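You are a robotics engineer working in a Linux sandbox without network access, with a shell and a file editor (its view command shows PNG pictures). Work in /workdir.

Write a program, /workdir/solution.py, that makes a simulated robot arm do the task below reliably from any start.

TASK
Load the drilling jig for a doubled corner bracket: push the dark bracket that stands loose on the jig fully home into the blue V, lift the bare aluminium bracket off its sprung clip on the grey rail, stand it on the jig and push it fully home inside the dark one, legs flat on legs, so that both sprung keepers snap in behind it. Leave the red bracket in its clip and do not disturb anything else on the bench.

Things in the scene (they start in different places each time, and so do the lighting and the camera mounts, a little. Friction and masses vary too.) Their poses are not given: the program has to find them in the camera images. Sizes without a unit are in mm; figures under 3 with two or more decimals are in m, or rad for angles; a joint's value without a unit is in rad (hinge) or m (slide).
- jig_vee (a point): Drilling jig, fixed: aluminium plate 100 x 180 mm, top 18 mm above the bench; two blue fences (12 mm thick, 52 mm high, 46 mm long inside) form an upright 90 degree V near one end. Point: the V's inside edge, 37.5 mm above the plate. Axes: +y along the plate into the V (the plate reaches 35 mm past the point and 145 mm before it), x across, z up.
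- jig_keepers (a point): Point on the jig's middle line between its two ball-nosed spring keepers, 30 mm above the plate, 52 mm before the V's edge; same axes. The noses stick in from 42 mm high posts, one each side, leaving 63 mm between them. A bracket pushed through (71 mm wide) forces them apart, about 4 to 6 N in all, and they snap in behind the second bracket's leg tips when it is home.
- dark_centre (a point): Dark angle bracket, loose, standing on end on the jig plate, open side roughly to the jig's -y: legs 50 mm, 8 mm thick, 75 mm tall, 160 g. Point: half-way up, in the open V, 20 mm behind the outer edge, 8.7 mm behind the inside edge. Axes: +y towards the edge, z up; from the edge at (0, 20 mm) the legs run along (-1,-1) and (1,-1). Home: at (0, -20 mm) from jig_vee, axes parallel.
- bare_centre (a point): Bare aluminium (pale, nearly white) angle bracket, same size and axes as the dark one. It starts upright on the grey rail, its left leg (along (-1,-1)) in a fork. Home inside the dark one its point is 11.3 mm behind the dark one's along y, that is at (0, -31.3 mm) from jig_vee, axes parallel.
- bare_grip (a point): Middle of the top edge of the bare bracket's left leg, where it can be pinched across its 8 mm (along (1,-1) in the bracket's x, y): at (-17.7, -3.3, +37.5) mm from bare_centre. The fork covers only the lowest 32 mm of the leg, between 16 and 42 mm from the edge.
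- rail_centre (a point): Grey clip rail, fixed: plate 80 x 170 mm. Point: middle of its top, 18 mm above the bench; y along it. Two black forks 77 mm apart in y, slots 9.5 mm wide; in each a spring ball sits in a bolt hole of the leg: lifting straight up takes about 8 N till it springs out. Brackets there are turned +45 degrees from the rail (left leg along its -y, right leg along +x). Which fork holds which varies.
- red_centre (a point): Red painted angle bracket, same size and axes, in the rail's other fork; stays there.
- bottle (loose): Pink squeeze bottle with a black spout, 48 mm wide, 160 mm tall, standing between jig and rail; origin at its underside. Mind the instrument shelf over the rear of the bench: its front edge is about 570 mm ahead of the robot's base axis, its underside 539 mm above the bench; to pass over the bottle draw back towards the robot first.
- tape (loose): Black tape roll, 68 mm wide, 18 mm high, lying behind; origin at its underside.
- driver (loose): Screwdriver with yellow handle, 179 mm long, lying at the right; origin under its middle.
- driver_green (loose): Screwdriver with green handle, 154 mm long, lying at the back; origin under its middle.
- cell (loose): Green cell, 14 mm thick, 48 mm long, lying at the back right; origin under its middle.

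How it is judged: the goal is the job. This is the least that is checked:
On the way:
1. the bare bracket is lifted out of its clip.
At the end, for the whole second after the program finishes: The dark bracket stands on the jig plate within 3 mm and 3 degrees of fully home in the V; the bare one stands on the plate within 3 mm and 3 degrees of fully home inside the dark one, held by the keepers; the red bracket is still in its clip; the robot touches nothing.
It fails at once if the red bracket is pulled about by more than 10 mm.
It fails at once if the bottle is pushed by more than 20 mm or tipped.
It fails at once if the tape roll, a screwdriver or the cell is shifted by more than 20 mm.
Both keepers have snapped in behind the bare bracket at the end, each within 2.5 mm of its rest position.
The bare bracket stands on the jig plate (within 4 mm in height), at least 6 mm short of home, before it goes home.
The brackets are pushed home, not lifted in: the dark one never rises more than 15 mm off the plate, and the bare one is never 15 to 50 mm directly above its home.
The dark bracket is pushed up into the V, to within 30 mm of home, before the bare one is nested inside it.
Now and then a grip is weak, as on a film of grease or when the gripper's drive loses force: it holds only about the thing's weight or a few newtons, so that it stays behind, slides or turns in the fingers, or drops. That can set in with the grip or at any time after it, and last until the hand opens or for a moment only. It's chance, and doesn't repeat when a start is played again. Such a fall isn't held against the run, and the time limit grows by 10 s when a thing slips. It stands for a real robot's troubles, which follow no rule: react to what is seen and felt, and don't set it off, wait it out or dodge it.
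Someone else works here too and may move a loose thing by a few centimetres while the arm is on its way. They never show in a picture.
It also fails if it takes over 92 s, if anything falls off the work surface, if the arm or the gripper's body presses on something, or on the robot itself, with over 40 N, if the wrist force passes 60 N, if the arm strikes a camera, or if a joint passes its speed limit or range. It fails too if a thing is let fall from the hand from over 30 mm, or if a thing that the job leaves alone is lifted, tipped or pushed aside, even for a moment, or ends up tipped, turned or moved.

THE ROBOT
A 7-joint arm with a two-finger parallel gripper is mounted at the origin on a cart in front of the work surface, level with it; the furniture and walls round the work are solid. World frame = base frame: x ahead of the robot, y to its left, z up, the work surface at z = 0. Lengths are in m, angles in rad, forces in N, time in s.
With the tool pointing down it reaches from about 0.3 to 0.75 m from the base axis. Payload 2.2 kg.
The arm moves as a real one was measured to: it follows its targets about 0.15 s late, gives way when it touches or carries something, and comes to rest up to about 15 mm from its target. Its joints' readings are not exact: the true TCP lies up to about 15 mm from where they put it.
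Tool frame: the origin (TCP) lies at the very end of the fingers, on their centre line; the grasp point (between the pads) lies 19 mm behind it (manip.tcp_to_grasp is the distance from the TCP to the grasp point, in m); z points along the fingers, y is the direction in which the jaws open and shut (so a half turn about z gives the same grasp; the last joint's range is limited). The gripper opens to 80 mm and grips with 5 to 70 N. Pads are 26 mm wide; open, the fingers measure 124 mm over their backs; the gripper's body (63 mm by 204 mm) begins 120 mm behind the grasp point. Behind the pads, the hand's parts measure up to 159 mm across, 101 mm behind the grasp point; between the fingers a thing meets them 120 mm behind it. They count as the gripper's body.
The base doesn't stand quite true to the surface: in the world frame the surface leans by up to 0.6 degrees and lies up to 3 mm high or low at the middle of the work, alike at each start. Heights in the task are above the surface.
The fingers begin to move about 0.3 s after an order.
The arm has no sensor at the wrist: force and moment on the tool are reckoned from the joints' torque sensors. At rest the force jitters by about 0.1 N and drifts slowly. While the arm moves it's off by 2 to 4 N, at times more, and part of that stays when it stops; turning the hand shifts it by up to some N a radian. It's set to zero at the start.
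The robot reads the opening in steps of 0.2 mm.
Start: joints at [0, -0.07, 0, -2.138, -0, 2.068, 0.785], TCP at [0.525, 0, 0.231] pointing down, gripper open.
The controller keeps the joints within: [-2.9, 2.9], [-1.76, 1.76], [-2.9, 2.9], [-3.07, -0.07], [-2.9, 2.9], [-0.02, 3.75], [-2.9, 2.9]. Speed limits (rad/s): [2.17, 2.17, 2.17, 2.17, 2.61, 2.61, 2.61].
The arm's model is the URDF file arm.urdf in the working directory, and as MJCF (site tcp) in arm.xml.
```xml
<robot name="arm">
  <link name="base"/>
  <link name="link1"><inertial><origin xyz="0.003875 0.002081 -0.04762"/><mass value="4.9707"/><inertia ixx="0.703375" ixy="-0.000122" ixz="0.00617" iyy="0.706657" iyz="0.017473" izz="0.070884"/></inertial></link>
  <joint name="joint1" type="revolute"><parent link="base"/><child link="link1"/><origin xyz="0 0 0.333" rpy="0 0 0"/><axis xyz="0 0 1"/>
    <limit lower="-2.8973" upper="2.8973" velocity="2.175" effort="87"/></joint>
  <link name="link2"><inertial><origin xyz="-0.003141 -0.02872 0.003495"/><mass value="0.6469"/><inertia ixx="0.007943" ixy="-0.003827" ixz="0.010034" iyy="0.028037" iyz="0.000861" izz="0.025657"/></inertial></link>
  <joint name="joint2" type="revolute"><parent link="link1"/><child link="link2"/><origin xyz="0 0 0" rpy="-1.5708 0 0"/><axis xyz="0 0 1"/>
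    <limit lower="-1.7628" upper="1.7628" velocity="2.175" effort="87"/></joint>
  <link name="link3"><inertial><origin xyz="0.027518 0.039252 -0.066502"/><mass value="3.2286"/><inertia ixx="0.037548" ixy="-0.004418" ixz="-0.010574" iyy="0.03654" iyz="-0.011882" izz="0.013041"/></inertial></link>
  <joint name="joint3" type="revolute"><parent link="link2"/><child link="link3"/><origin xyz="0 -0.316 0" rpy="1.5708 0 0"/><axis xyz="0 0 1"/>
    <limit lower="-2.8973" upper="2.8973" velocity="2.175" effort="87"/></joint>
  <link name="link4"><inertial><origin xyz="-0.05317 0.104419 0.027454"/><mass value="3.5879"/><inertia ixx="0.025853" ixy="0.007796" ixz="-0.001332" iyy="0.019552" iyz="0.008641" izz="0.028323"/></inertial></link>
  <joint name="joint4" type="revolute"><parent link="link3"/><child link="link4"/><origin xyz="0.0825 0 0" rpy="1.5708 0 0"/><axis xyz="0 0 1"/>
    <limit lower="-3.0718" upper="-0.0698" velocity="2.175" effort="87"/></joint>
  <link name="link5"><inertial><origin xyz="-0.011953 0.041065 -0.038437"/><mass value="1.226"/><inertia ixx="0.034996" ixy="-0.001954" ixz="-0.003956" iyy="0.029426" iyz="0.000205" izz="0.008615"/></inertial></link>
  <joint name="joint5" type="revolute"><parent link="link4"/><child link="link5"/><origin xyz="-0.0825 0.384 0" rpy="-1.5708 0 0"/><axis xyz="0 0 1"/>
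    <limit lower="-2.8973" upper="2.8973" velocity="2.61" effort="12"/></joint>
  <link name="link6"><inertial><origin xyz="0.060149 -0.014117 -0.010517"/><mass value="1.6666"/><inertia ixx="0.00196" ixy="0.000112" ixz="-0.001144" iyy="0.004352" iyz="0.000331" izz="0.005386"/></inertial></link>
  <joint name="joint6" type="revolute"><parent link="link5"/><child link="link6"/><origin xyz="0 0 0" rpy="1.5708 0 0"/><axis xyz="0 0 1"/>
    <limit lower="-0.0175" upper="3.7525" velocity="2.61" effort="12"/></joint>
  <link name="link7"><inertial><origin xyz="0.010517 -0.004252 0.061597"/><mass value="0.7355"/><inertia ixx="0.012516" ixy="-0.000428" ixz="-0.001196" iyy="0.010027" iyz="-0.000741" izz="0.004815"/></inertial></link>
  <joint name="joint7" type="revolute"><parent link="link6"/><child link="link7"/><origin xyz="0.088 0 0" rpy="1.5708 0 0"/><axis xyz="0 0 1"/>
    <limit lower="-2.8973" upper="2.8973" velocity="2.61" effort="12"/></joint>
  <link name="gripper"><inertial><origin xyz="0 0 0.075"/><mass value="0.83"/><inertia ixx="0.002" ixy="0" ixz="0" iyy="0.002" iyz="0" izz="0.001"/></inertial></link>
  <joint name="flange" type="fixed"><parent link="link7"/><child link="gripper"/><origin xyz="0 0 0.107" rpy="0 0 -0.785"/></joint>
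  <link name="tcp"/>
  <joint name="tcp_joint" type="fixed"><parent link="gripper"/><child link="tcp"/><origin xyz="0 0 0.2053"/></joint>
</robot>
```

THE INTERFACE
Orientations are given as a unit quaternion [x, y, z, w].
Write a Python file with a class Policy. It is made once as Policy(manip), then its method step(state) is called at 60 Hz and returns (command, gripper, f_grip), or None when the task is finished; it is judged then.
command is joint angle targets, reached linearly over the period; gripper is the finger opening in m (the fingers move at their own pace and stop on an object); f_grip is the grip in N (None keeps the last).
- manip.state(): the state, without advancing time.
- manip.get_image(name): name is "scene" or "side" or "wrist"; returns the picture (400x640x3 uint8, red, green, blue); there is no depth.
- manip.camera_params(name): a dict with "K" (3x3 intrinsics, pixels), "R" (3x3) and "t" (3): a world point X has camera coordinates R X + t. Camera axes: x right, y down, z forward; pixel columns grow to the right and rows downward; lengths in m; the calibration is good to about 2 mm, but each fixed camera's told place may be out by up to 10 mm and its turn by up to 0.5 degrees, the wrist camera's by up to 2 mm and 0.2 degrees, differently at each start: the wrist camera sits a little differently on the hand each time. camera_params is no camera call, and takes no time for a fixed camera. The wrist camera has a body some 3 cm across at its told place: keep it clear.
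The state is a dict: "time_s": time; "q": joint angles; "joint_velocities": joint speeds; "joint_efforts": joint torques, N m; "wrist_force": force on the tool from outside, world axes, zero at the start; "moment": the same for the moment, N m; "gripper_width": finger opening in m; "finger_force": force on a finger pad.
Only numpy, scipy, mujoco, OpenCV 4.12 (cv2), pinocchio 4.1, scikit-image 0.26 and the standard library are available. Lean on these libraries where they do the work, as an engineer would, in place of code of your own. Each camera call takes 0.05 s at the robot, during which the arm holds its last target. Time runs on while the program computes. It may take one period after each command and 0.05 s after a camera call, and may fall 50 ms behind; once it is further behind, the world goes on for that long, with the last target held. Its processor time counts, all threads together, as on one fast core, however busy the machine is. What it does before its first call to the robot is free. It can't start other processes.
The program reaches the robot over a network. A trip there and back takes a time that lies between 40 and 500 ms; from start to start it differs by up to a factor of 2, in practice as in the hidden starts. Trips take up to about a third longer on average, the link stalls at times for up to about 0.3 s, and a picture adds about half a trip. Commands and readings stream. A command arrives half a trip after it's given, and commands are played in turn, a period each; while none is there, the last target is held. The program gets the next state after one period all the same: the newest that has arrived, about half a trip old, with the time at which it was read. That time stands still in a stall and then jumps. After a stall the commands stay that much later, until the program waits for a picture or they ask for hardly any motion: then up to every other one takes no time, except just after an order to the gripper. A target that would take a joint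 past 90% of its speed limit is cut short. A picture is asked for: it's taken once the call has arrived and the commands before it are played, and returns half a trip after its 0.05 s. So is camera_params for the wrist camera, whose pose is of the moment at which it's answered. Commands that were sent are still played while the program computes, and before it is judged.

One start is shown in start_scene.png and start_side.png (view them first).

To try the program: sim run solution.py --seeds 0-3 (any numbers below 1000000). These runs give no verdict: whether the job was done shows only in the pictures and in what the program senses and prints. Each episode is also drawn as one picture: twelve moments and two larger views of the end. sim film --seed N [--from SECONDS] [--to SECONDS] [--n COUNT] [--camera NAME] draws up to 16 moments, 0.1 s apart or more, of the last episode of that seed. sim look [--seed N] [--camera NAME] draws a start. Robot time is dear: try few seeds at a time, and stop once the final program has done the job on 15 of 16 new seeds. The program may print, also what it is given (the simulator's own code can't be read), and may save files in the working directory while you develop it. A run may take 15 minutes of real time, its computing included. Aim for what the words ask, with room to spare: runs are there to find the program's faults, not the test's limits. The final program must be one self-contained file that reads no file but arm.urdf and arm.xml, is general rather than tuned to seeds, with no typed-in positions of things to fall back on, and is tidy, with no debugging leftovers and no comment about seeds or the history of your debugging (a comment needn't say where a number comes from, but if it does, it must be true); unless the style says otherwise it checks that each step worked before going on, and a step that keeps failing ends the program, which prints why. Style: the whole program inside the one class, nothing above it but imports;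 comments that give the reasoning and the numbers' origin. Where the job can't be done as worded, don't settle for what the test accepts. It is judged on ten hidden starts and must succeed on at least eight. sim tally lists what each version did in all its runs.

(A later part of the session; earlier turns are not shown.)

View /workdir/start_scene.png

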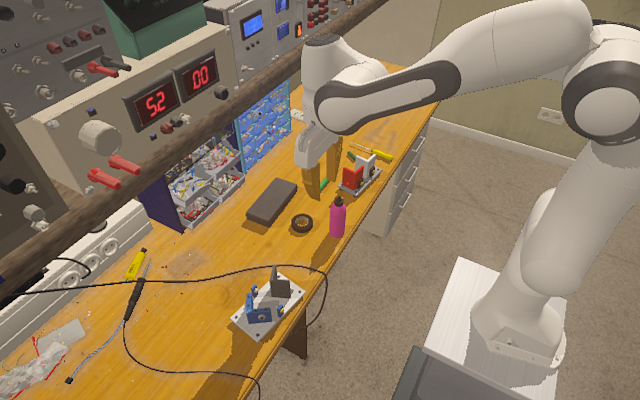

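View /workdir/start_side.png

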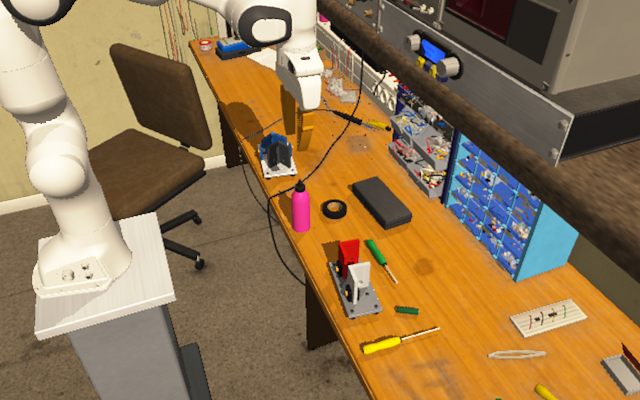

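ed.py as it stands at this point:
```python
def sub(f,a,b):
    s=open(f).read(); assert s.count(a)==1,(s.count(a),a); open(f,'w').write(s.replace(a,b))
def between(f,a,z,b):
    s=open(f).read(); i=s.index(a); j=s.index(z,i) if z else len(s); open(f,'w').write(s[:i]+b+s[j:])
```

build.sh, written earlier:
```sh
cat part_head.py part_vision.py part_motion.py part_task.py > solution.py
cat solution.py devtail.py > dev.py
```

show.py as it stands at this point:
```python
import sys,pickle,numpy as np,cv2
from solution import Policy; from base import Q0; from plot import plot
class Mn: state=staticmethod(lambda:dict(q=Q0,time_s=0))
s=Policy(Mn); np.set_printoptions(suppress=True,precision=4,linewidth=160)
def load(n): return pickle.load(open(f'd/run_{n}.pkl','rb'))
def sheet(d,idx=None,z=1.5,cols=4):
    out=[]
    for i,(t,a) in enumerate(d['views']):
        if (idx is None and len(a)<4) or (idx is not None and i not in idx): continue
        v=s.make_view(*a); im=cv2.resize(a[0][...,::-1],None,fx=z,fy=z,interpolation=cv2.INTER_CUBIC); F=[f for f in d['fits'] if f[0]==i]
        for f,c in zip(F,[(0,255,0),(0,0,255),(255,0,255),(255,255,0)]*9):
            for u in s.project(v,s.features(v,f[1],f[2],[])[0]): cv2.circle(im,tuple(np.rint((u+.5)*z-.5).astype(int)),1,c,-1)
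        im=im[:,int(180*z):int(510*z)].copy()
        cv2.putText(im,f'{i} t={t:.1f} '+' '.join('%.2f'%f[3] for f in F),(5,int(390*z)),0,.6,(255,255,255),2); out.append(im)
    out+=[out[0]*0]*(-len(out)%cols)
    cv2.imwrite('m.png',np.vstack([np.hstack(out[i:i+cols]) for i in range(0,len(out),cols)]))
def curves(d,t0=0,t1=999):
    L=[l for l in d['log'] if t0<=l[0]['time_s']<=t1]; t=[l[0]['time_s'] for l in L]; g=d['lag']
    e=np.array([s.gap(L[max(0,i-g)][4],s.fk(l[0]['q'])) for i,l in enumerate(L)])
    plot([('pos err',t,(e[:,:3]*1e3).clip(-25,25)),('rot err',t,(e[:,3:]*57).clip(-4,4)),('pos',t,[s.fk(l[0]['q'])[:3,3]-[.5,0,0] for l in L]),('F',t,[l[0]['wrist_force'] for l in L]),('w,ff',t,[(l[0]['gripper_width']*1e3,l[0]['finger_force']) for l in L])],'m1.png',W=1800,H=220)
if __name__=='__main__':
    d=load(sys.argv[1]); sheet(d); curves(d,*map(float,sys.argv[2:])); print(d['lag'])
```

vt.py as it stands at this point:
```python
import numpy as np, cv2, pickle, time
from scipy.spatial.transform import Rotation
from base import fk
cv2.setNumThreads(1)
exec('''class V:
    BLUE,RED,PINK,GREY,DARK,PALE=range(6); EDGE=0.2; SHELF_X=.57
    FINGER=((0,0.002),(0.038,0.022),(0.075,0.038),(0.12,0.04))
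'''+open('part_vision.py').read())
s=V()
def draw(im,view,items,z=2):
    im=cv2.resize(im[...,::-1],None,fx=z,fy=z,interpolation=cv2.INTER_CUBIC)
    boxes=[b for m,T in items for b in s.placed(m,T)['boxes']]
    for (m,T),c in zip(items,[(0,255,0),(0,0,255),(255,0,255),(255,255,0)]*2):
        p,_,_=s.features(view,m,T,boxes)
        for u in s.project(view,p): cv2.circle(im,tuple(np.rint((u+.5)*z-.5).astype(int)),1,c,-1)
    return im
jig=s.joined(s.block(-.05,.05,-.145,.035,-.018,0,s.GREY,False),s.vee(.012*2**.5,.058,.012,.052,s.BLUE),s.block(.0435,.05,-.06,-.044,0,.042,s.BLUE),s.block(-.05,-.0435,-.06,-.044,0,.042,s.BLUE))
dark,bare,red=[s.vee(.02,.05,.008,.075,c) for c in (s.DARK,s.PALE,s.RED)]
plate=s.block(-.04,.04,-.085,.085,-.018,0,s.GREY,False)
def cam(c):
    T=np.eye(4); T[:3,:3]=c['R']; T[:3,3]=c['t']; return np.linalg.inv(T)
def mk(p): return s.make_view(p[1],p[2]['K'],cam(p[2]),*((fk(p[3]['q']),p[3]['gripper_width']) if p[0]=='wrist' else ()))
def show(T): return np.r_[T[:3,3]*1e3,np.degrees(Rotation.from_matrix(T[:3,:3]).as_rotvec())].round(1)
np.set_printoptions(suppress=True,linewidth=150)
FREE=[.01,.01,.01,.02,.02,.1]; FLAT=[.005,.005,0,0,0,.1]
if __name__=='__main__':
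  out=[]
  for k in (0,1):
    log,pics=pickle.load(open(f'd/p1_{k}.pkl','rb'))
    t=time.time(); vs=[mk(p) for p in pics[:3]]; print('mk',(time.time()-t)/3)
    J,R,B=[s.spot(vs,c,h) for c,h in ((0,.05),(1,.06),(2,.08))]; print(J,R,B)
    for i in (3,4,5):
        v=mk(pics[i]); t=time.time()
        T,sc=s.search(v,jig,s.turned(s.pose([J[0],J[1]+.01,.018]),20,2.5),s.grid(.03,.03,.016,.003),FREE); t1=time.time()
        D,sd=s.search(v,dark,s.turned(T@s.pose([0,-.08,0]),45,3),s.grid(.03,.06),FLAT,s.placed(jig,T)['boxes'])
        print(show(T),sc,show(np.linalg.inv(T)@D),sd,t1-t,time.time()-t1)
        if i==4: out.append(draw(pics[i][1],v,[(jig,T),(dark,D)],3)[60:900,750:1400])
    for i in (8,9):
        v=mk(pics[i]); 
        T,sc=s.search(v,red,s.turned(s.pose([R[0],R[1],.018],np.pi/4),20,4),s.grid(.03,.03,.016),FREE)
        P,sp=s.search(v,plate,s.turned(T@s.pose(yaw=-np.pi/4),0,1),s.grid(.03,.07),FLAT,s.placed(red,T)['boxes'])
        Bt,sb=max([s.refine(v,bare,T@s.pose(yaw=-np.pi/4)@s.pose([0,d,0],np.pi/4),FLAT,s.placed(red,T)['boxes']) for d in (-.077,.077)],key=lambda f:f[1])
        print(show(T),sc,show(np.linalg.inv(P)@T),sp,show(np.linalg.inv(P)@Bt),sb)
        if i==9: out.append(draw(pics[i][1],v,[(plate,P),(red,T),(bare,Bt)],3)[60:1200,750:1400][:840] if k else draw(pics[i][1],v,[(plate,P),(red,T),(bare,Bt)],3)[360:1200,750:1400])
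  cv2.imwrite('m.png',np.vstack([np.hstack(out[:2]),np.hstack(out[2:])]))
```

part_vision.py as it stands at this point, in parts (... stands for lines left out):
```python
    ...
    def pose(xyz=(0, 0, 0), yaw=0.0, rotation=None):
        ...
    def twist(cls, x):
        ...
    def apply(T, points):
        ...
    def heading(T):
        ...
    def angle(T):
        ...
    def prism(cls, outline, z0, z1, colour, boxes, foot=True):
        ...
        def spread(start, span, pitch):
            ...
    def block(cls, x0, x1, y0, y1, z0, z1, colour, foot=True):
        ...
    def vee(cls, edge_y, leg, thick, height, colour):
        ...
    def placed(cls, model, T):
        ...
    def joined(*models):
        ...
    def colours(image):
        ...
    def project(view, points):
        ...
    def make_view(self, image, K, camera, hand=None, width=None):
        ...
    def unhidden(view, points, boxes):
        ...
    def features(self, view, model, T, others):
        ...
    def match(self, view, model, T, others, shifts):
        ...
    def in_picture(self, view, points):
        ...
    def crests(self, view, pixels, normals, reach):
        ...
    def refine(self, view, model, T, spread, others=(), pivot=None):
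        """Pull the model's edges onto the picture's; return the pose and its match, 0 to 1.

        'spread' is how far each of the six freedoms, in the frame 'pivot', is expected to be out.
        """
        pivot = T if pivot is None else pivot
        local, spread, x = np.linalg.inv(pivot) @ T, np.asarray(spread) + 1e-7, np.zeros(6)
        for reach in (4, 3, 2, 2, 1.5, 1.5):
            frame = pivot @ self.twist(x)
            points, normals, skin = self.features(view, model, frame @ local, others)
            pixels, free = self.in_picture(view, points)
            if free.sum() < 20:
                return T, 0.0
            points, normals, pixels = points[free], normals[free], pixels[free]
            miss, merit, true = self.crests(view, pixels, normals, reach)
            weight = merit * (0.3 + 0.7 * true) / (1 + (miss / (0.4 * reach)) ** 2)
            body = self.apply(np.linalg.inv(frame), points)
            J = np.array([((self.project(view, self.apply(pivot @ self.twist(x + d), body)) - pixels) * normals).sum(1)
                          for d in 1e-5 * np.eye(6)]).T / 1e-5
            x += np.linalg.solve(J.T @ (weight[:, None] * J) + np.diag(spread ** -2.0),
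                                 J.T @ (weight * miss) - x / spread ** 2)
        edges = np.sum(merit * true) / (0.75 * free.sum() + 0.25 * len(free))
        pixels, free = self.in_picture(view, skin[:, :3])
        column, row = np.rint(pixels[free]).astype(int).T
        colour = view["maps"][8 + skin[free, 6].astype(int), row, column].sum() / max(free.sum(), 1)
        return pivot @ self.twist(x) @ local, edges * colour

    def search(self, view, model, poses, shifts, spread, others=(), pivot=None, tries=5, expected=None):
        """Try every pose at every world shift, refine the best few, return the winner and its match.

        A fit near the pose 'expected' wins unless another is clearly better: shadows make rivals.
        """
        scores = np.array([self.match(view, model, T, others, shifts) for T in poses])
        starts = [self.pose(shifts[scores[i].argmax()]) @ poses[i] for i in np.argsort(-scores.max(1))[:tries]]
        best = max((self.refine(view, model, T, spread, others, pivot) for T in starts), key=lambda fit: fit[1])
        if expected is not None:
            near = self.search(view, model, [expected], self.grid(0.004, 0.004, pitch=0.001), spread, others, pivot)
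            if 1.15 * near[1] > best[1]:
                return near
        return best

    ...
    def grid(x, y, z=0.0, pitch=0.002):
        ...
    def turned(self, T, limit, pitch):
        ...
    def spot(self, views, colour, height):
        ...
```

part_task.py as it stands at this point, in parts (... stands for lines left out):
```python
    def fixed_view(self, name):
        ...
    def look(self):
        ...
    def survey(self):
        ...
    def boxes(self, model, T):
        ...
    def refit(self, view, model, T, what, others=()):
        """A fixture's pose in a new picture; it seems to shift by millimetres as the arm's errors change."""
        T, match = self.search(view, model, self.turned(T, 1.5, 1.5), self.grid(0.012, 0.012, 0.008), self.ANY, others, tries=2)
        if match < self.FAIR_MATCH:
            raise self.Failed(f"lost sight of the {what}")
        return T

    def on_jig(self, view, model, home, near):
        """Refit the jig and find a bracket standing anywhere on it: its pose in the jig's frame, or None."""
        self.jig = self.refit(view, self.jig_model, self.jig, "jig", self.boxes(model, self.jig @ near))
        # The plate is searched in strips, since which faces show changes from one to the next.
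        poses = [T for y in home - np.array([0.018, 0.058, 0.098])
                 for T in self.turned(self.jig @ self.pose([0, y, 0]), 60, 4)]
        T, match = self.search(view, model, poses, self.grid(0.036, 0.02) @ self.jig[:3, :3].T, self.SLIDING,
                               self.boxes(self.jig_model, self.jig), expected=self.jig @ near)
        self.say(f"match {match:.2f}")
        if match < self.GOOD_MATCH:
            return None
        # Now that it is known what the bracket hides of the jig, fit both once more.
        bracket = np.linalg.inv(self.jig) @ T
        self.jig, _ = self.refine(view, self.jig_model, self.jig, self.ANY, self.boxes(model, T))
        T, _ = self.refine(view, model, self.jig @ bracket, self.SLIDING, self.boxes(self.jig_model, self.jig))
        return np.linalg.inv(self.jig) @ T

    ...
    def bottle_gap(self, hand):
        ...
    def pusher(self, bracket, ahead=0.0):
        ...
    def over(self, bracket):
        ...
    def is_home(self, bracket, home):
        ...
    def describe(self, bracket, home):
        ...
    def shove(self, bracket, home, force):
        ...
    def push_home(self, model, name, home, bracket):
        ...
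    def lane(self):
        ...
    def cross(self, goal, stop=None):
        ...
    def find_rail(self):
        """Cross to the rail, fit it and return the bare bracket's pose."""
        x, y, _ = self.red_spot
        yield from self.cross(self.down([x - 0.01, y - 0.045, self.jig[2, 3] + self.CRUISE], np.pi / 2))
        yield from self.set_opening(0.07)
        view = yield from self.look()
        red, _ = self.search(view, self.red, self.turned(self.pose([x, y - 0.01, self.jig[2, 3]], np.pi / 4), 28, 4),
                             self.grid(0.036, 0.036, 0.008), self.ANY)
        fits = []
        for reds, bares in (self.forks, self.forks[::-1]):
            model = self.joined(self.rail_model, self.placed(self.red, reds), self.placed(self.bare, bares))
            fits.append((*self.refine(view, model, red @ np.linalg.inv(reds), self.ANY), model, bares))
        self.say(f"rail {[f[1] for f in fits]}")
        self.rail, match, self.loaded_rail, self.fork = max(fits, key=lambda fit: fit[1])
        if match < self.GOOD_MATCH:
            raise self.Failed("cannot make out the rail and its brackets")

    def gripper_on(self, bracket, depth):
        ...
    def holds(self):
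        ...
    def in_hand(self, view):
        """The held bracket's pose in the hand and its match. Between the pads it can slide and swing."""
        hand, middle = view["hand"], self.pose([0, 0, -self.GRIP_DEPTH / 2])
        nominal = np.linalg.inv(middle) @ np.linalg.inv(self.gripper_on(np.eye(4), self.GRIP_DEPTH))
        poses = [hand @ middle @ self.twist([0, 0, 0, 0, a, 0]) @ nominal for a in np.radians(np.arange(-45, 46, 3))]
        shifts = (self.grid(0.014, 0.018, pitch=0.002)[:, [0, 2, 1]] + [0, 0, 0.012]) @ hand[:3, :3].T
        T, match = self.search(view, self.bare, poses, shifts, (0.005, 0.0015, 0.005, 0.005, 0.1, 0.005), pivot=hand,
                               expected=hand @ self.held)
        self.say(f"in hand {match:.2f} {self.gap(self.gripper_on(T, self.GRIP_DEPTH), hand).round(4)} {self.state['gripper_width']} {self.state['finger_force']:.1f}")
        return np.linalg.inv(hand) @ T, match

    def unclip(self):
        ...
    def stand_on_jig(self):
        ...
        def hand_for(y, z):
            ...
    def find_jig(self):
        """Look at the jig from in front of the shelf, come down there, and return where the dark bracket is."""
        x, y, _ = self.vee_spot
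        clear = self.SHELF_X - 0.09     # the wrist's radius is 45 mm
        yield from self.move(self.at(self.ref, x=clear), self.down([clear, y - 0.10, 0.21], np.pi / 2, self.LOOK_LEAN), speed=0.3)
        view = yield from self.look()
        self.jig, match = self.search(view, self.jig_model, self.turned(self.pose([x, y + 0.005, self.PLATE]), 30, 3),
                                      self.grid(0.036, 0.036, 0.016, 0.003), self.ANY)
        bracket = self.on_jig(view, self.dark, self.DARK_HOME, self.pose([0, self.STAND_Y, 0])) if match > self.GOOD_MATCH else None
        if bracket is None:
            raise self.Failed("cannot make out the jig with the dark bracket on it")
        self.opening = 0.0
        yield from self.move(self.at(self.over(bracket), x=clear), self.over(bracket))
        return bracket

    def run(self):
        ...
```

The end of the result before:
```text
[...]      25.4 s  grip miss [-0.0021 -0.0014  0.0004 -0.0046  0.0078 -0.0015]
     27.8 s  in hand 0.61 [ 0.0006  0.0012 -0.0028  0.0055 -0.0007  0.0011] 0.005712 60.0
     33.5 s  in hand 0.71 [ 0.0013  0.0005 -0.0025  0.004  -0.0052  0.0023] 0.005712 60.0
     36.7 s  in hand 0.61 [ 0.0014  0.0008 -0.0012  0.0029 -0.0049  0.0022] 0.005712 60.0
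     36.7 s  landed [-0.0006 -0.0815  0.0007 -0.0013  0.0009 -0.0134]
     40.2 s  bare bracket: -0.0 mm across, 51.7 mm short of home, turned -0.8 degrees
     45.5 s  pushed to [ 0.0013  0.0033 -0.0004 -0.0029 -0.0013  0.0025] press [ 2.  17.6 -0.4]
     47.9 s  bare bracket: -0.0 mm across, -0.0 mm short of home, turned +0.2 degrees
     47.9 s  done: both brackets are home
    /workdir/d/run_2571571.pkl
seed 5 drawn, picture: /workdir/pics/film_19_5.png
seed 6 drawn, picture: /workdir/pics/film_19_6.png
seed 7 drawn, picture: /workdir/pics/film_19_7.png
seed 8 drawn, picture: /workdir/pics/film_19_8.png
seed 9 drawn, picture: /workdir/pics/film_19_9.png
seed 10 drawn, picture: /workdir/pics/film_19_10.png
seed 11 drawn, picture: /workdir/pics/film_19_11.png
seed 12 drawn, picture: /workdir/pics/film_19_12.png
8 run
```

```bash
cd /workdir; python -c "
from show import *
ims=[]
for n,ii in ((2568653,(9,10,11)),(2568439,(9,10,11)),(2568301,(9,10,11))):
    d=load(n); sheet(d,ii,z=4,cols=3); im=cv2.imread('m.png'); W=im.shape[1]//3
    ims.append(np.hstack([im[560:1120,k*W+500:k*W+1300] for k in range(3)]))
cv2.imwrite('m.png',np.vstack(ims)); curves(load(2568633),30,50); print(load(2568633)['texts'])"
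```

View /workdir/m.png

View /workdir/m1.png

```text
Traceback (most recent call last):
  File "<string>", line 2, in <module>
    from show import *
  File "/workdir/show.py", line 4, in <module>
    s=Policy(Mn); np.set_printoptions(suppress=True,precision=4,linewidth=160)
  File "/workdir/solution.py", line 83, in __init__
    self.forces = collections.deque([self.state["wrist_force"]], 3)
                                     ~~~~~~~~~~^^^^^^^^^^^^^^^
KeyError: 'wrist_force'
```

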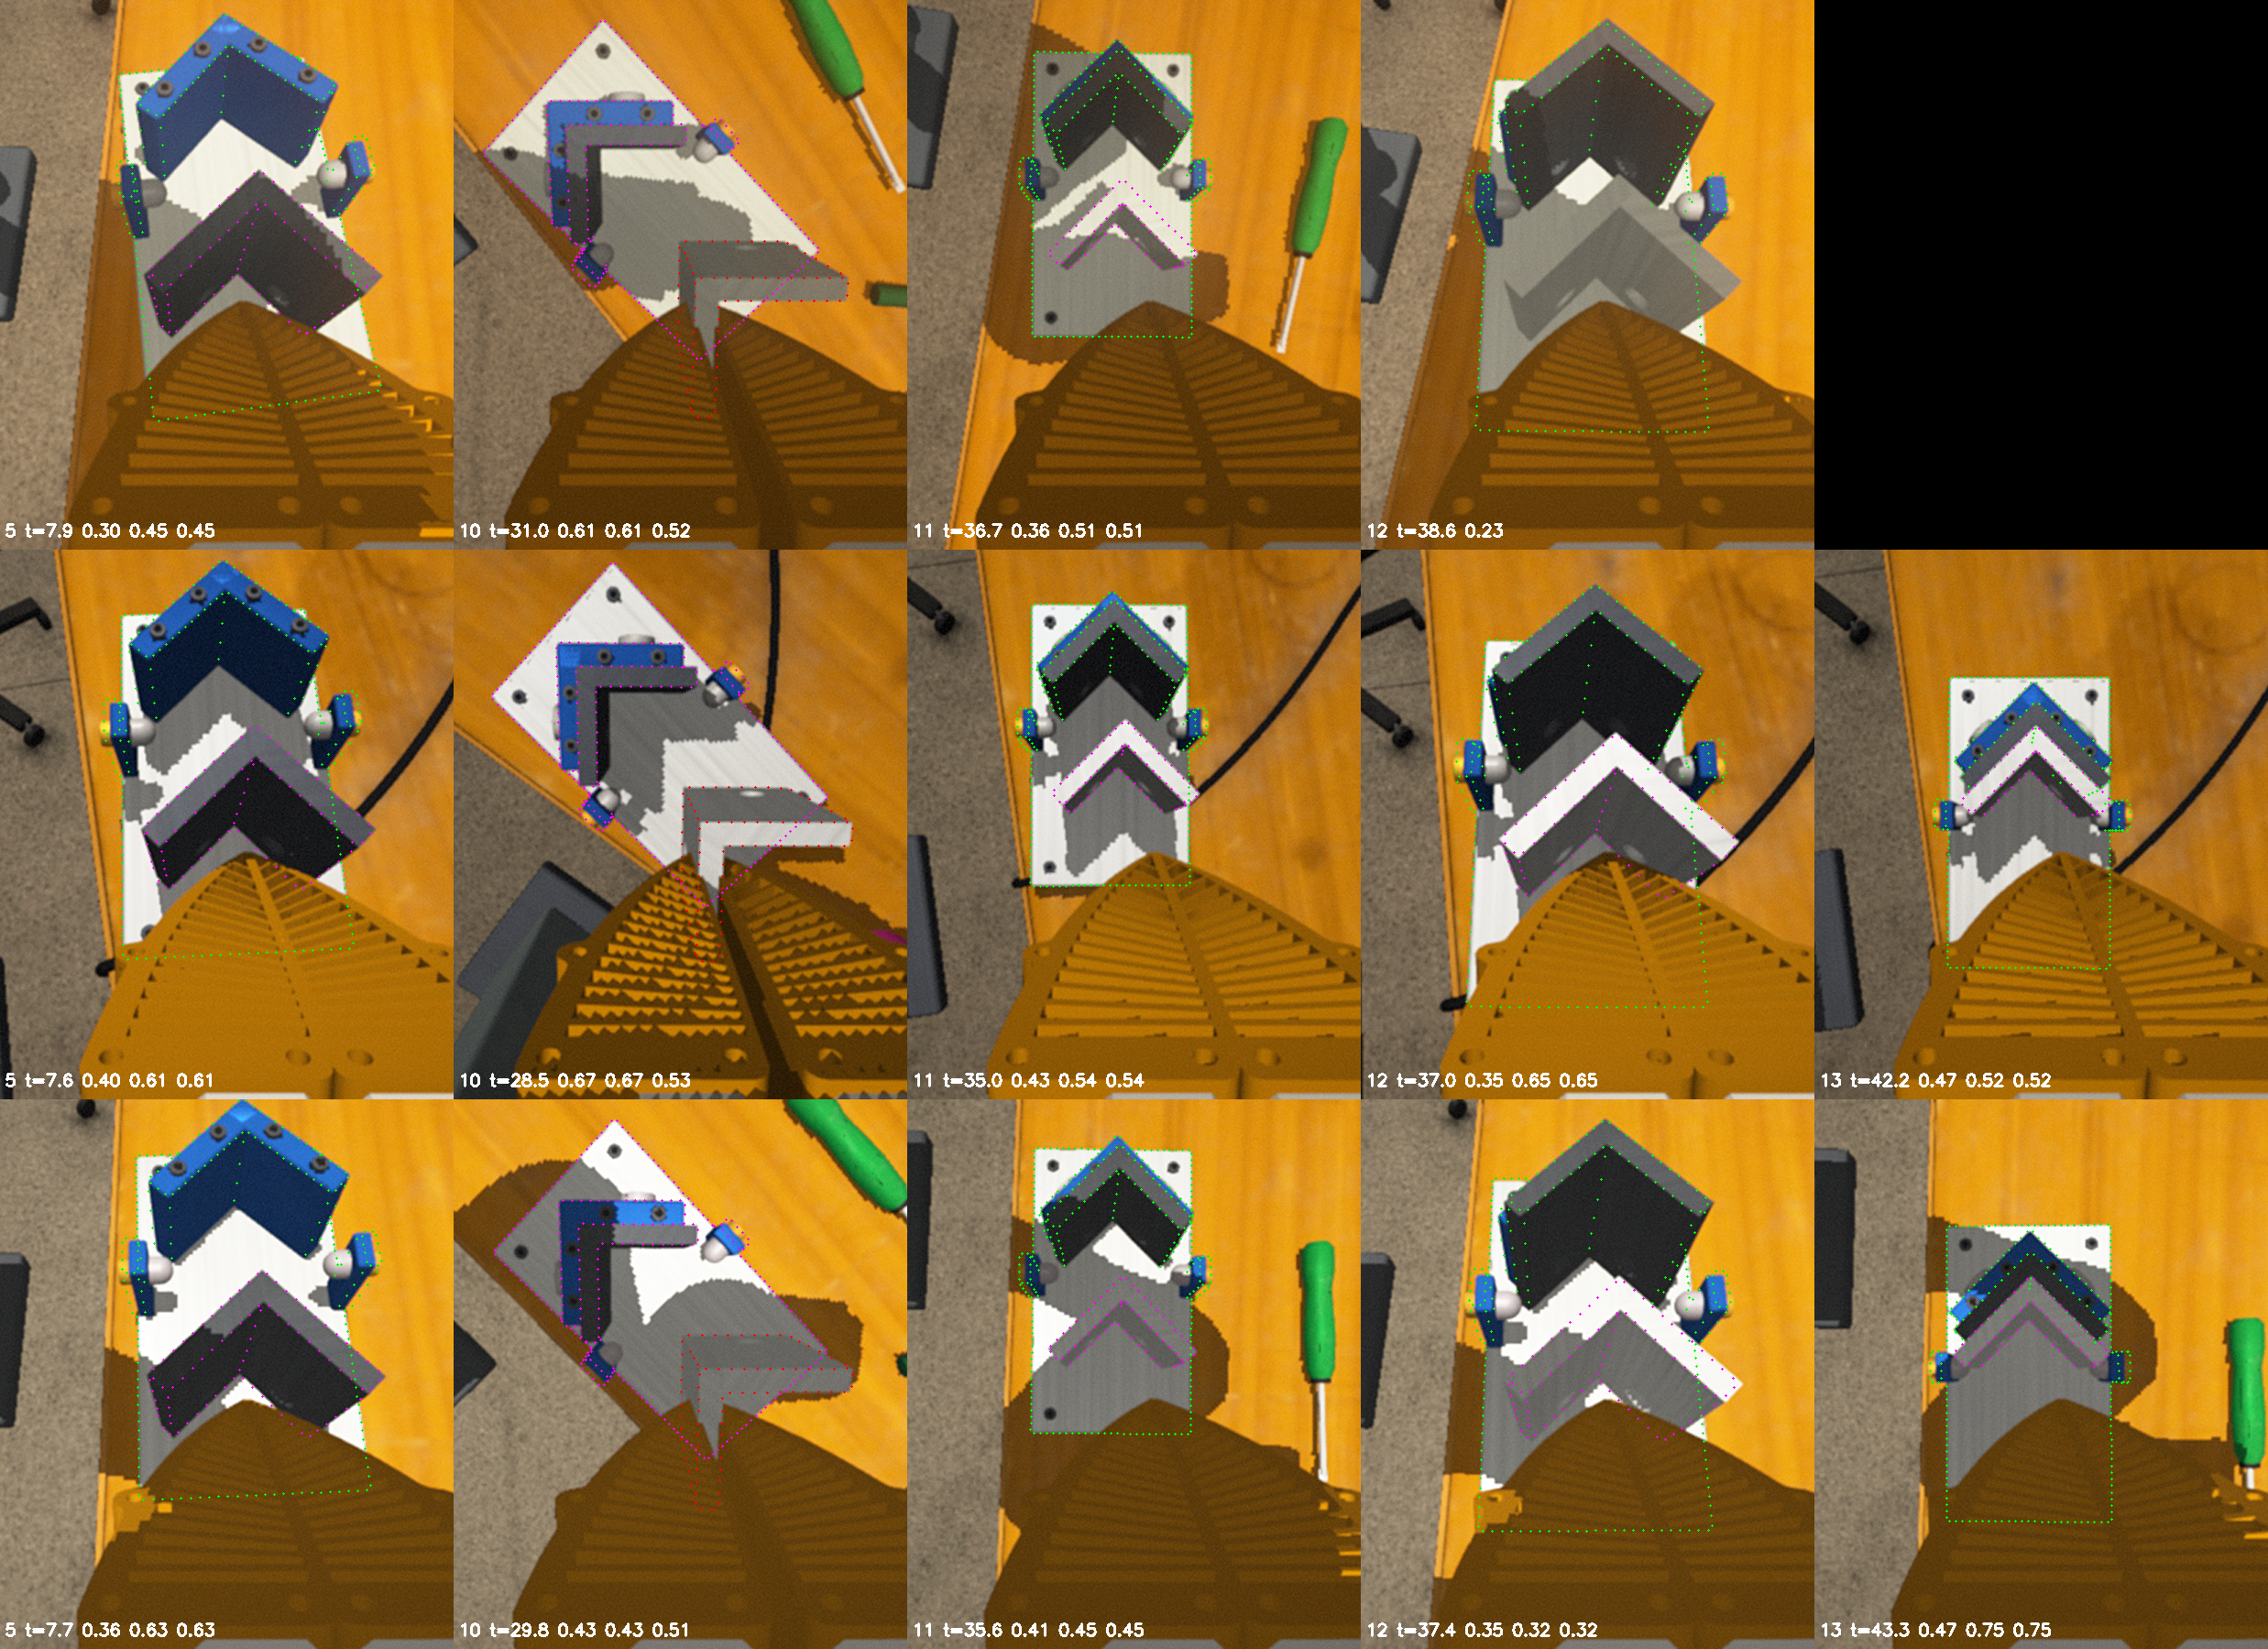

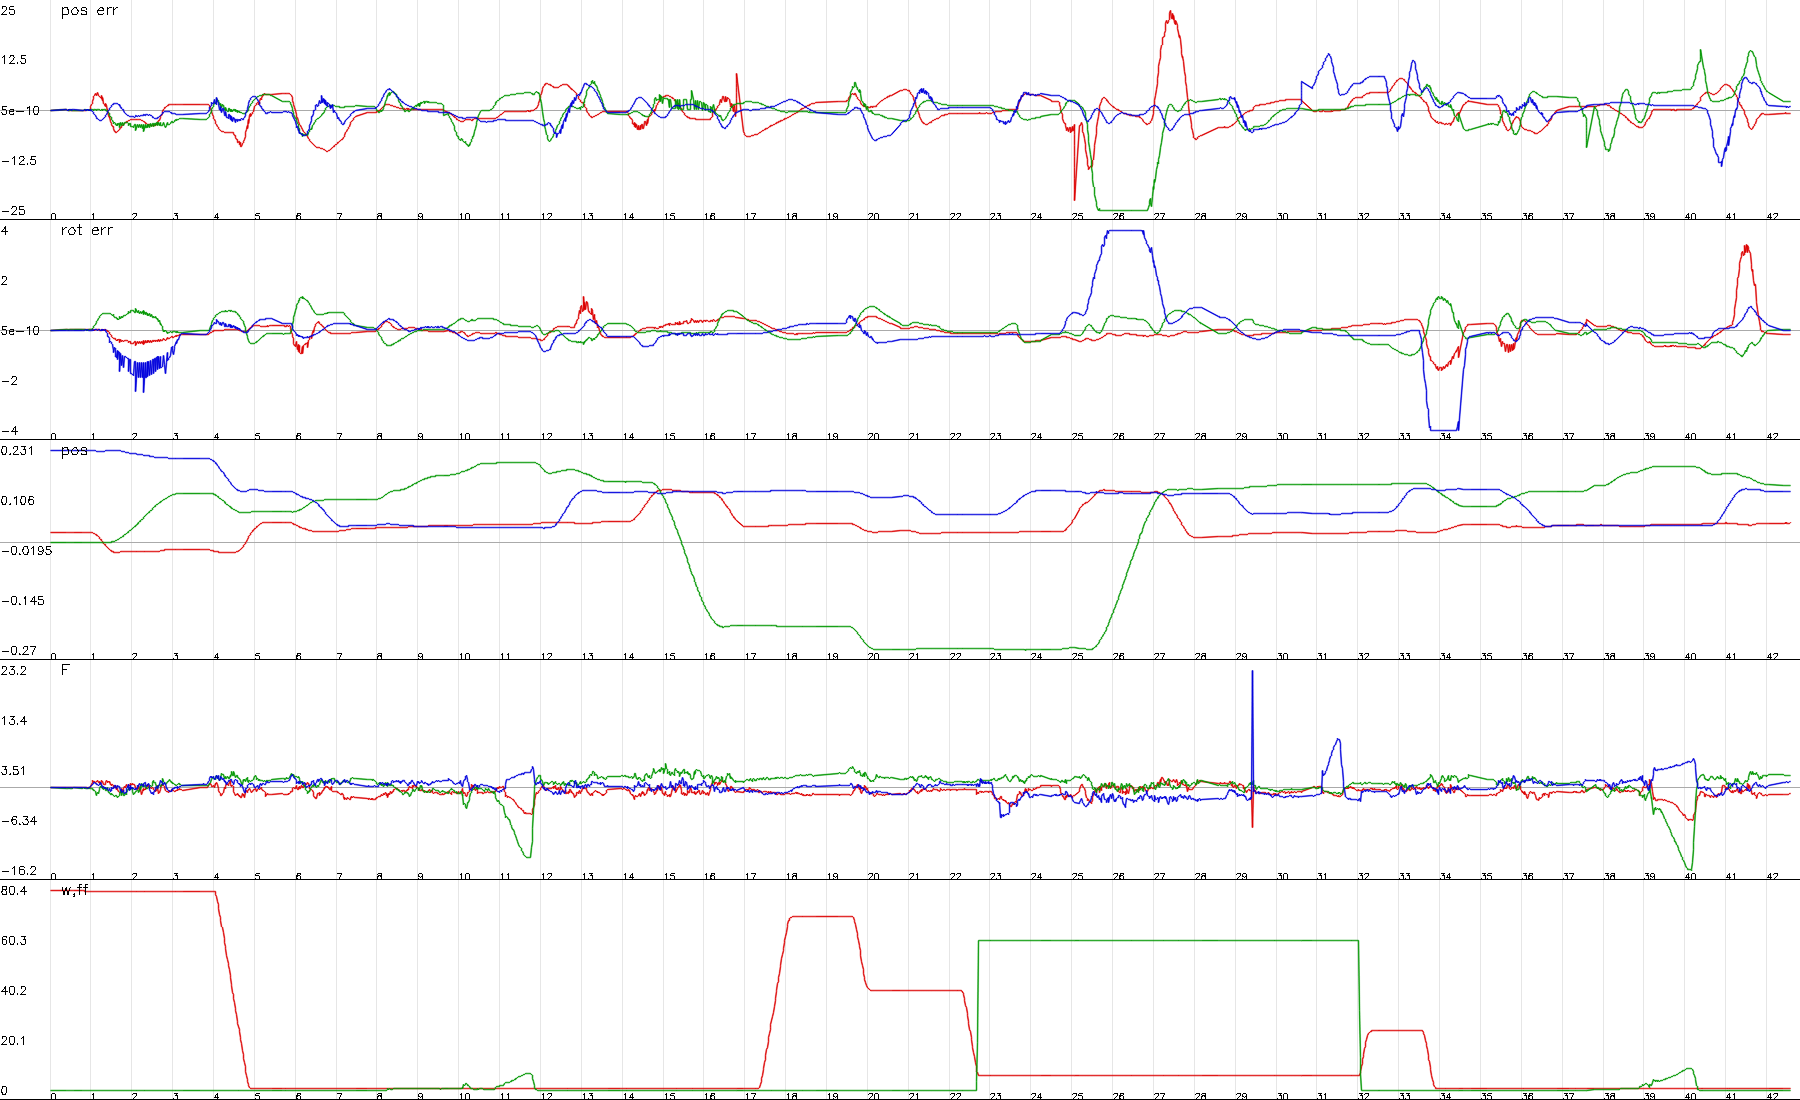

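```bash
cd /workdir; sed -i 's/dict(q=Q0,time_s=0)/dict(q=Q0,time_s=0,wrist_force=np.zeros(3),gripper_width=0,finger_force=0)/' show.py; python -c "
from show import *
ims=[]
for n,ii in ((2568653,(9,10,11)),(2568439,(9,10,11))):
    d=load(n); sheet(d,ii,z=3,cols=3); im=cv2.imread('m.png'); W=im.shape[1]//3
    ims.append(np.hstack([im[420:840,k*W+380:k*W+980] for k in range(3)]))
cv2.imwrite('m.png',np.vstack(ims)); print(load(2568633)['texts'])
d=load(2568633); print([(round(l[0]['time_s'],1),l[0]['wrist_force'].round(0)) for l in d['log'] if 38<l[0]['time_s']<42][::12])"
```

View /workdir/m.png

```text
[(3.6583, 'match 0.69'), (6.225, 'match 0.70'), (6.225, 'dark bracket: +4.9 mm across, 72.6 mm short of home, turned -2.7 degrees'), (8.4583, 'match 0.58'), (12.2917, 'pushed to [-0.0005  0.0005 -0.0012 -0.0061 -0.0008 -0.0015] press [ 1.3 16.3 -0.5]'), (14.55, 'match 0.75'), (14.55, 'dark bracket: -0.0 mm across, -0.4 mm short of home, turned +0.1 degrees'), (20.025, 'rail [np.float64(0.1829022367866911), np.float64(0.6978607870946962)]'), (23.9917, 'grip miss [-0.001  -0.0006  0.     -0.0052  0.0044 -0.0006]'), (26.45, 'in hand 0.64 [-0.0002  0.001  -0.0025  0.0062 -0.0009  0.0024] 0.00595 60.0'), (31.1833, 'in hand 0.60 [ 0.0005  0.0008 -0.0027  0.0072 -0.0069  0.0037] 0.00595 60.0'), (34.3667, 'in hand 0.66 [ 0.0006  0.001  -0.0014  0.0053 -0.0042  0.0029] 0.00595 60.0'), (34.3667, 'landed [-0.0027 -0.0866  0.0009 -0.0032  0.0025 -0.0157]'), (37.9917, 'match 0.43'), (37.9917, 'bare bracket: -6.9 mm across, 62.2 mm short of home, turned +0.3 degrees'), (40.7083, 'match 0.56'), (43.7083, 'match 0.52'), (43.7083, 'bare bracket: -1.1 mm across, 56.4 mm short of home, turned +0.0 degrees'), (46.5917, 'match 0.39'), (49.925, 'pushed to [-0.0006 -0.0029 -0.0003 -0.0071  0.0051 -0.0062] press [ 1.1 13.9 -0.5]'), (52.5917, 'match 0.77'), (52.5917, 'bare bracket: +0.0 mm across, -0.0 mm short of home, turned +0.0 degrees'), (52.5917, 'done: both brackets are home')]
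[(38.1, array([-2., -6., -0.])), (38.3, array([-1., -7., -0.])), (38.5, array([-1., -6.,  0.])), (38.8, array([-2., -8., -1.])), (38.9, array([-2., -8., -1.])), (39.1, array([-2., -8.,  0.])), (39.4, array([-3., -7., -0.])), (39.5, array([-2., -8., -1.])), (39.8, array([-2., -7., -1.])), (40.0, array([-2., -7., -0.])), (40.1, array([-2., -7., -1.])), (40.3, array([-2., -7., -1.])), (40.9, array([-2., -7., -0.])), (41.1, array([-2., -7., -1.])), (41.3, array([-1., -7., -2.])), (41.5, array([-1., -8., -1.])), (41.7, array([-1., -7., -2.])), (41.9, array([-3., -7., -1.]))]
```

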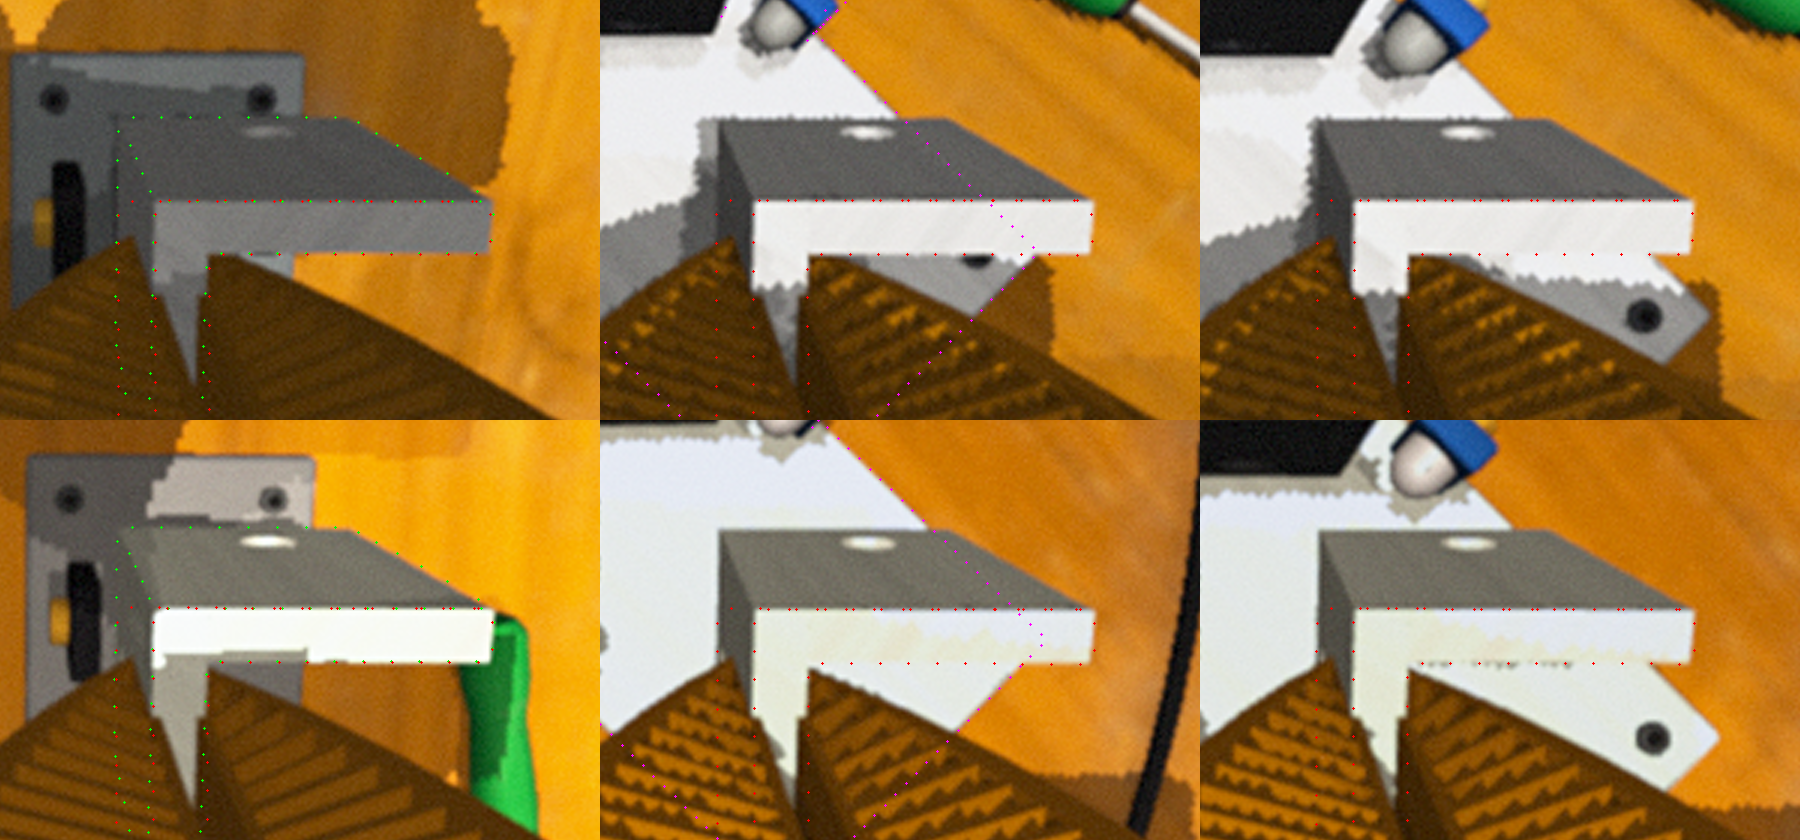

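```bash
cd /workdir; python - <<'E'
from ed import *
sub('part_vision.py','''        edges = np.sum(merit * true) / (0.75 * free.sum() + 0.25 * len(free))
''','''        # Each point stands for its stretch of picture edge, shared with any edge that lies on top of it.
        apart = pixels[:, None] - pixels
        across = np.abs((apart * normals).sum(2))
        length = 1 / ((across < 2) * (np.abs(normals @ normals.T) > 0.95) * np.exp(-(apart ** 2).sum(2) / 64)).sum(1)
        edges = np.average(merit * true, weights=length) * free.sum() / (0.75 * free.sum() + 0.25 * len(free))
''')
sub('part_vision.py','''        return pivot @ self.twist(x) @ local, edges * colour
''','''        return self.Fit(pivot @ self.twist(x) @ local, edges * colour, edges * colour * length.sum() ** 0.7)
''')
sub('part_vision.py','return T, 0.0','return self.Fit(T, 0.0, 0.0)')
sub('part_vision.py',"edges onto the picture's; return the pose and its match, 0 to 1.","edges onto the picture's and return the Fit.")
sub('part_vision.py',"refine the best few, return the winner and its match.","refine the best few and return the winning Fit.")
sub('part_vision.py','key=lambda fit: fit[1])','key=lambda fit: fit.evidence)')
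sub('part_vision.py','1.15 * near[1] > best[1]','1.15 * near.evidence > best.evidence')
sub('part_head.py','    DT = 1','''    # match: the share of the model that the picture bears out; evidence: also counts how much of it shows.
    Fit = collections.namedtuple("Fit", "pose match evidence")

    DT = 1''')
s=open('part_task.py').read()
for a,b in (('T, match = self.search','T, match, _ = self.search'),('self.jig, match = self.search','self.jig, match, _ = self.search'),('red, _ = self.search','red, _, _ = self.search'),('self.jig, _ = self.refine','self.jig, _, _ = self.refine'),('T, _ = self.refine','T, _, _ = self.refine'),('self.rail, match, self.loaded','self.rail, match, _, self.loaded'),('pivot=hand,\n','pivot=hand, tries=12,\n')): s=s.replace(a,b)
open('part_task.py','w').write(s)
E
sh build.sh; cat > t2.py <<'E'
from show import *; import glob,time
s.say=lambda t:None
for f in sorted(glob.glob('d/run_*.pkl'))[1:]:
    d=pickle.load(open(f,'rb')); o=[]
    ff=np.array([(l[0]['finger_force'],l[0]['gripper_width']*1e3) for l in d['log']]); i=np.where(ff[:,0]>59)[0]; seg=ff[i[0]+3:i[-1]-3]
    for t,a in d['views']:
        if len(a)>3 and .004<a[4]<.01:
            v=s.make_view(*a); s.held=np.linalg.inv(s.gripper_on(np.eye(4),.03)); t0=time.time(); G,m=s.in_hand(v); 
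            g=s.gap(s.held,G); 
            s.held=s.pose([0,0,.05])@s.held; G2,m2=s.in_hand(v)
            o.append('%.2f %4.1f° (blind %4.1f°)'%(m,np.degrees(g[4]),np.degrees(s.angle(np.linalg.inv(G)@G2))))
    print(f[6:13],seg.min(0),seg.max(0),o[:3])
print(time.time()-t0)
E
python t2.py
```

```text
2540058 [59.9874  5.712 ] [60.0065  5.712 ] ['0.64  0.2° (blind  0.0°)', '0.59  0.2° (blind  0.0°)']
2541566 [59.9917  5.712 ] [60.013  5.712] ['0.67  0.2° (blind  0.3°)', '0.74  0.1° (blind  0.0°)']
2555239 [59.9978  5.712 ] [60.0174  5.712 ] ['0.65  0.1° (blind  0.0°)', '0.62  0.2° (blind  0.1°)']
2556096 [59.9918  5.712 ] [60.001  5.712] ['0.61  0.5° (blind  0.1°)', '0.66  0.4° (blind  0.0°)']
2556108 [59.99   5.712] [60.0079  5.712 ] ['0.65  0.3° (blind  0.1°)', '0.69  0.1° (blind  0.0°)']
2556143 [59.9977  5.712 ] [60.0061  5.712 ] ['0.56  0.1° (blind  0.0°)', '0.43 -0.0° (blind  0.0°)']
2568301 [59.9925  5.712 ] [60.0037  5.712 ] ['0.65  0.6° (blind  0.0°)', '0.66  0.5° (blind  0.0°)', '0.56  0.6° (blind  0.2°)']
2568439 [59.988  5.712] [60.003  5.712] ['0.54  0.1° (blind  0.0°)', '0.66 -0.1° (blind  0.0°)', '0.65 -0.2° (blind  0.0°)']
2568633 [59.9976  5.712 ] [60.0078  5.95  ] ['0.64 -0.3° (blind  0.0°)', '0.61 -0.5° (blind  0.0°)', '0.67 -0.2° (blind  0.1°)']
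2568653 [59.9924  5.712 ] [60.0063  5.712 ] ['0.55 -0.0° (blind  0.0°)', '0.64 -0.3° (blind  0.0°)', '0.54 -0.4° (blind  0.0°)']
2571032 [59.998  5.712] [60.0018  5.712 ] ['0.62  0.5° (blind  0.0°)', '0.65  0.2° (blind  0.1°)', '0.65  0.5° (blind  0.0°)']
2571209 [59.9954  5.712 ] [60.0013  5.712 ] ['0.59  0.3° (blind  0.1°)', '0.72  0.1° (blind  0.1°)', '0.59  0.2° (blind  0.1°)']
2571428 [59.9931  5.712 ] [60.0026  5.712 ] ['0.64  0.4° (blind  0.0°)', '0.64  0.0° (blind  0.0°)', '0.56  0.3° (blind  0.2°)']
2571571 [59.9979  5.712 ] [60.002  5.712] ['0.64 -0.3° (blind  0.0°)', '0.71 -0.4° (blind  0.0°)', '0.63 -0.2° (blind  0.0°)']
0.08967733383178711
```

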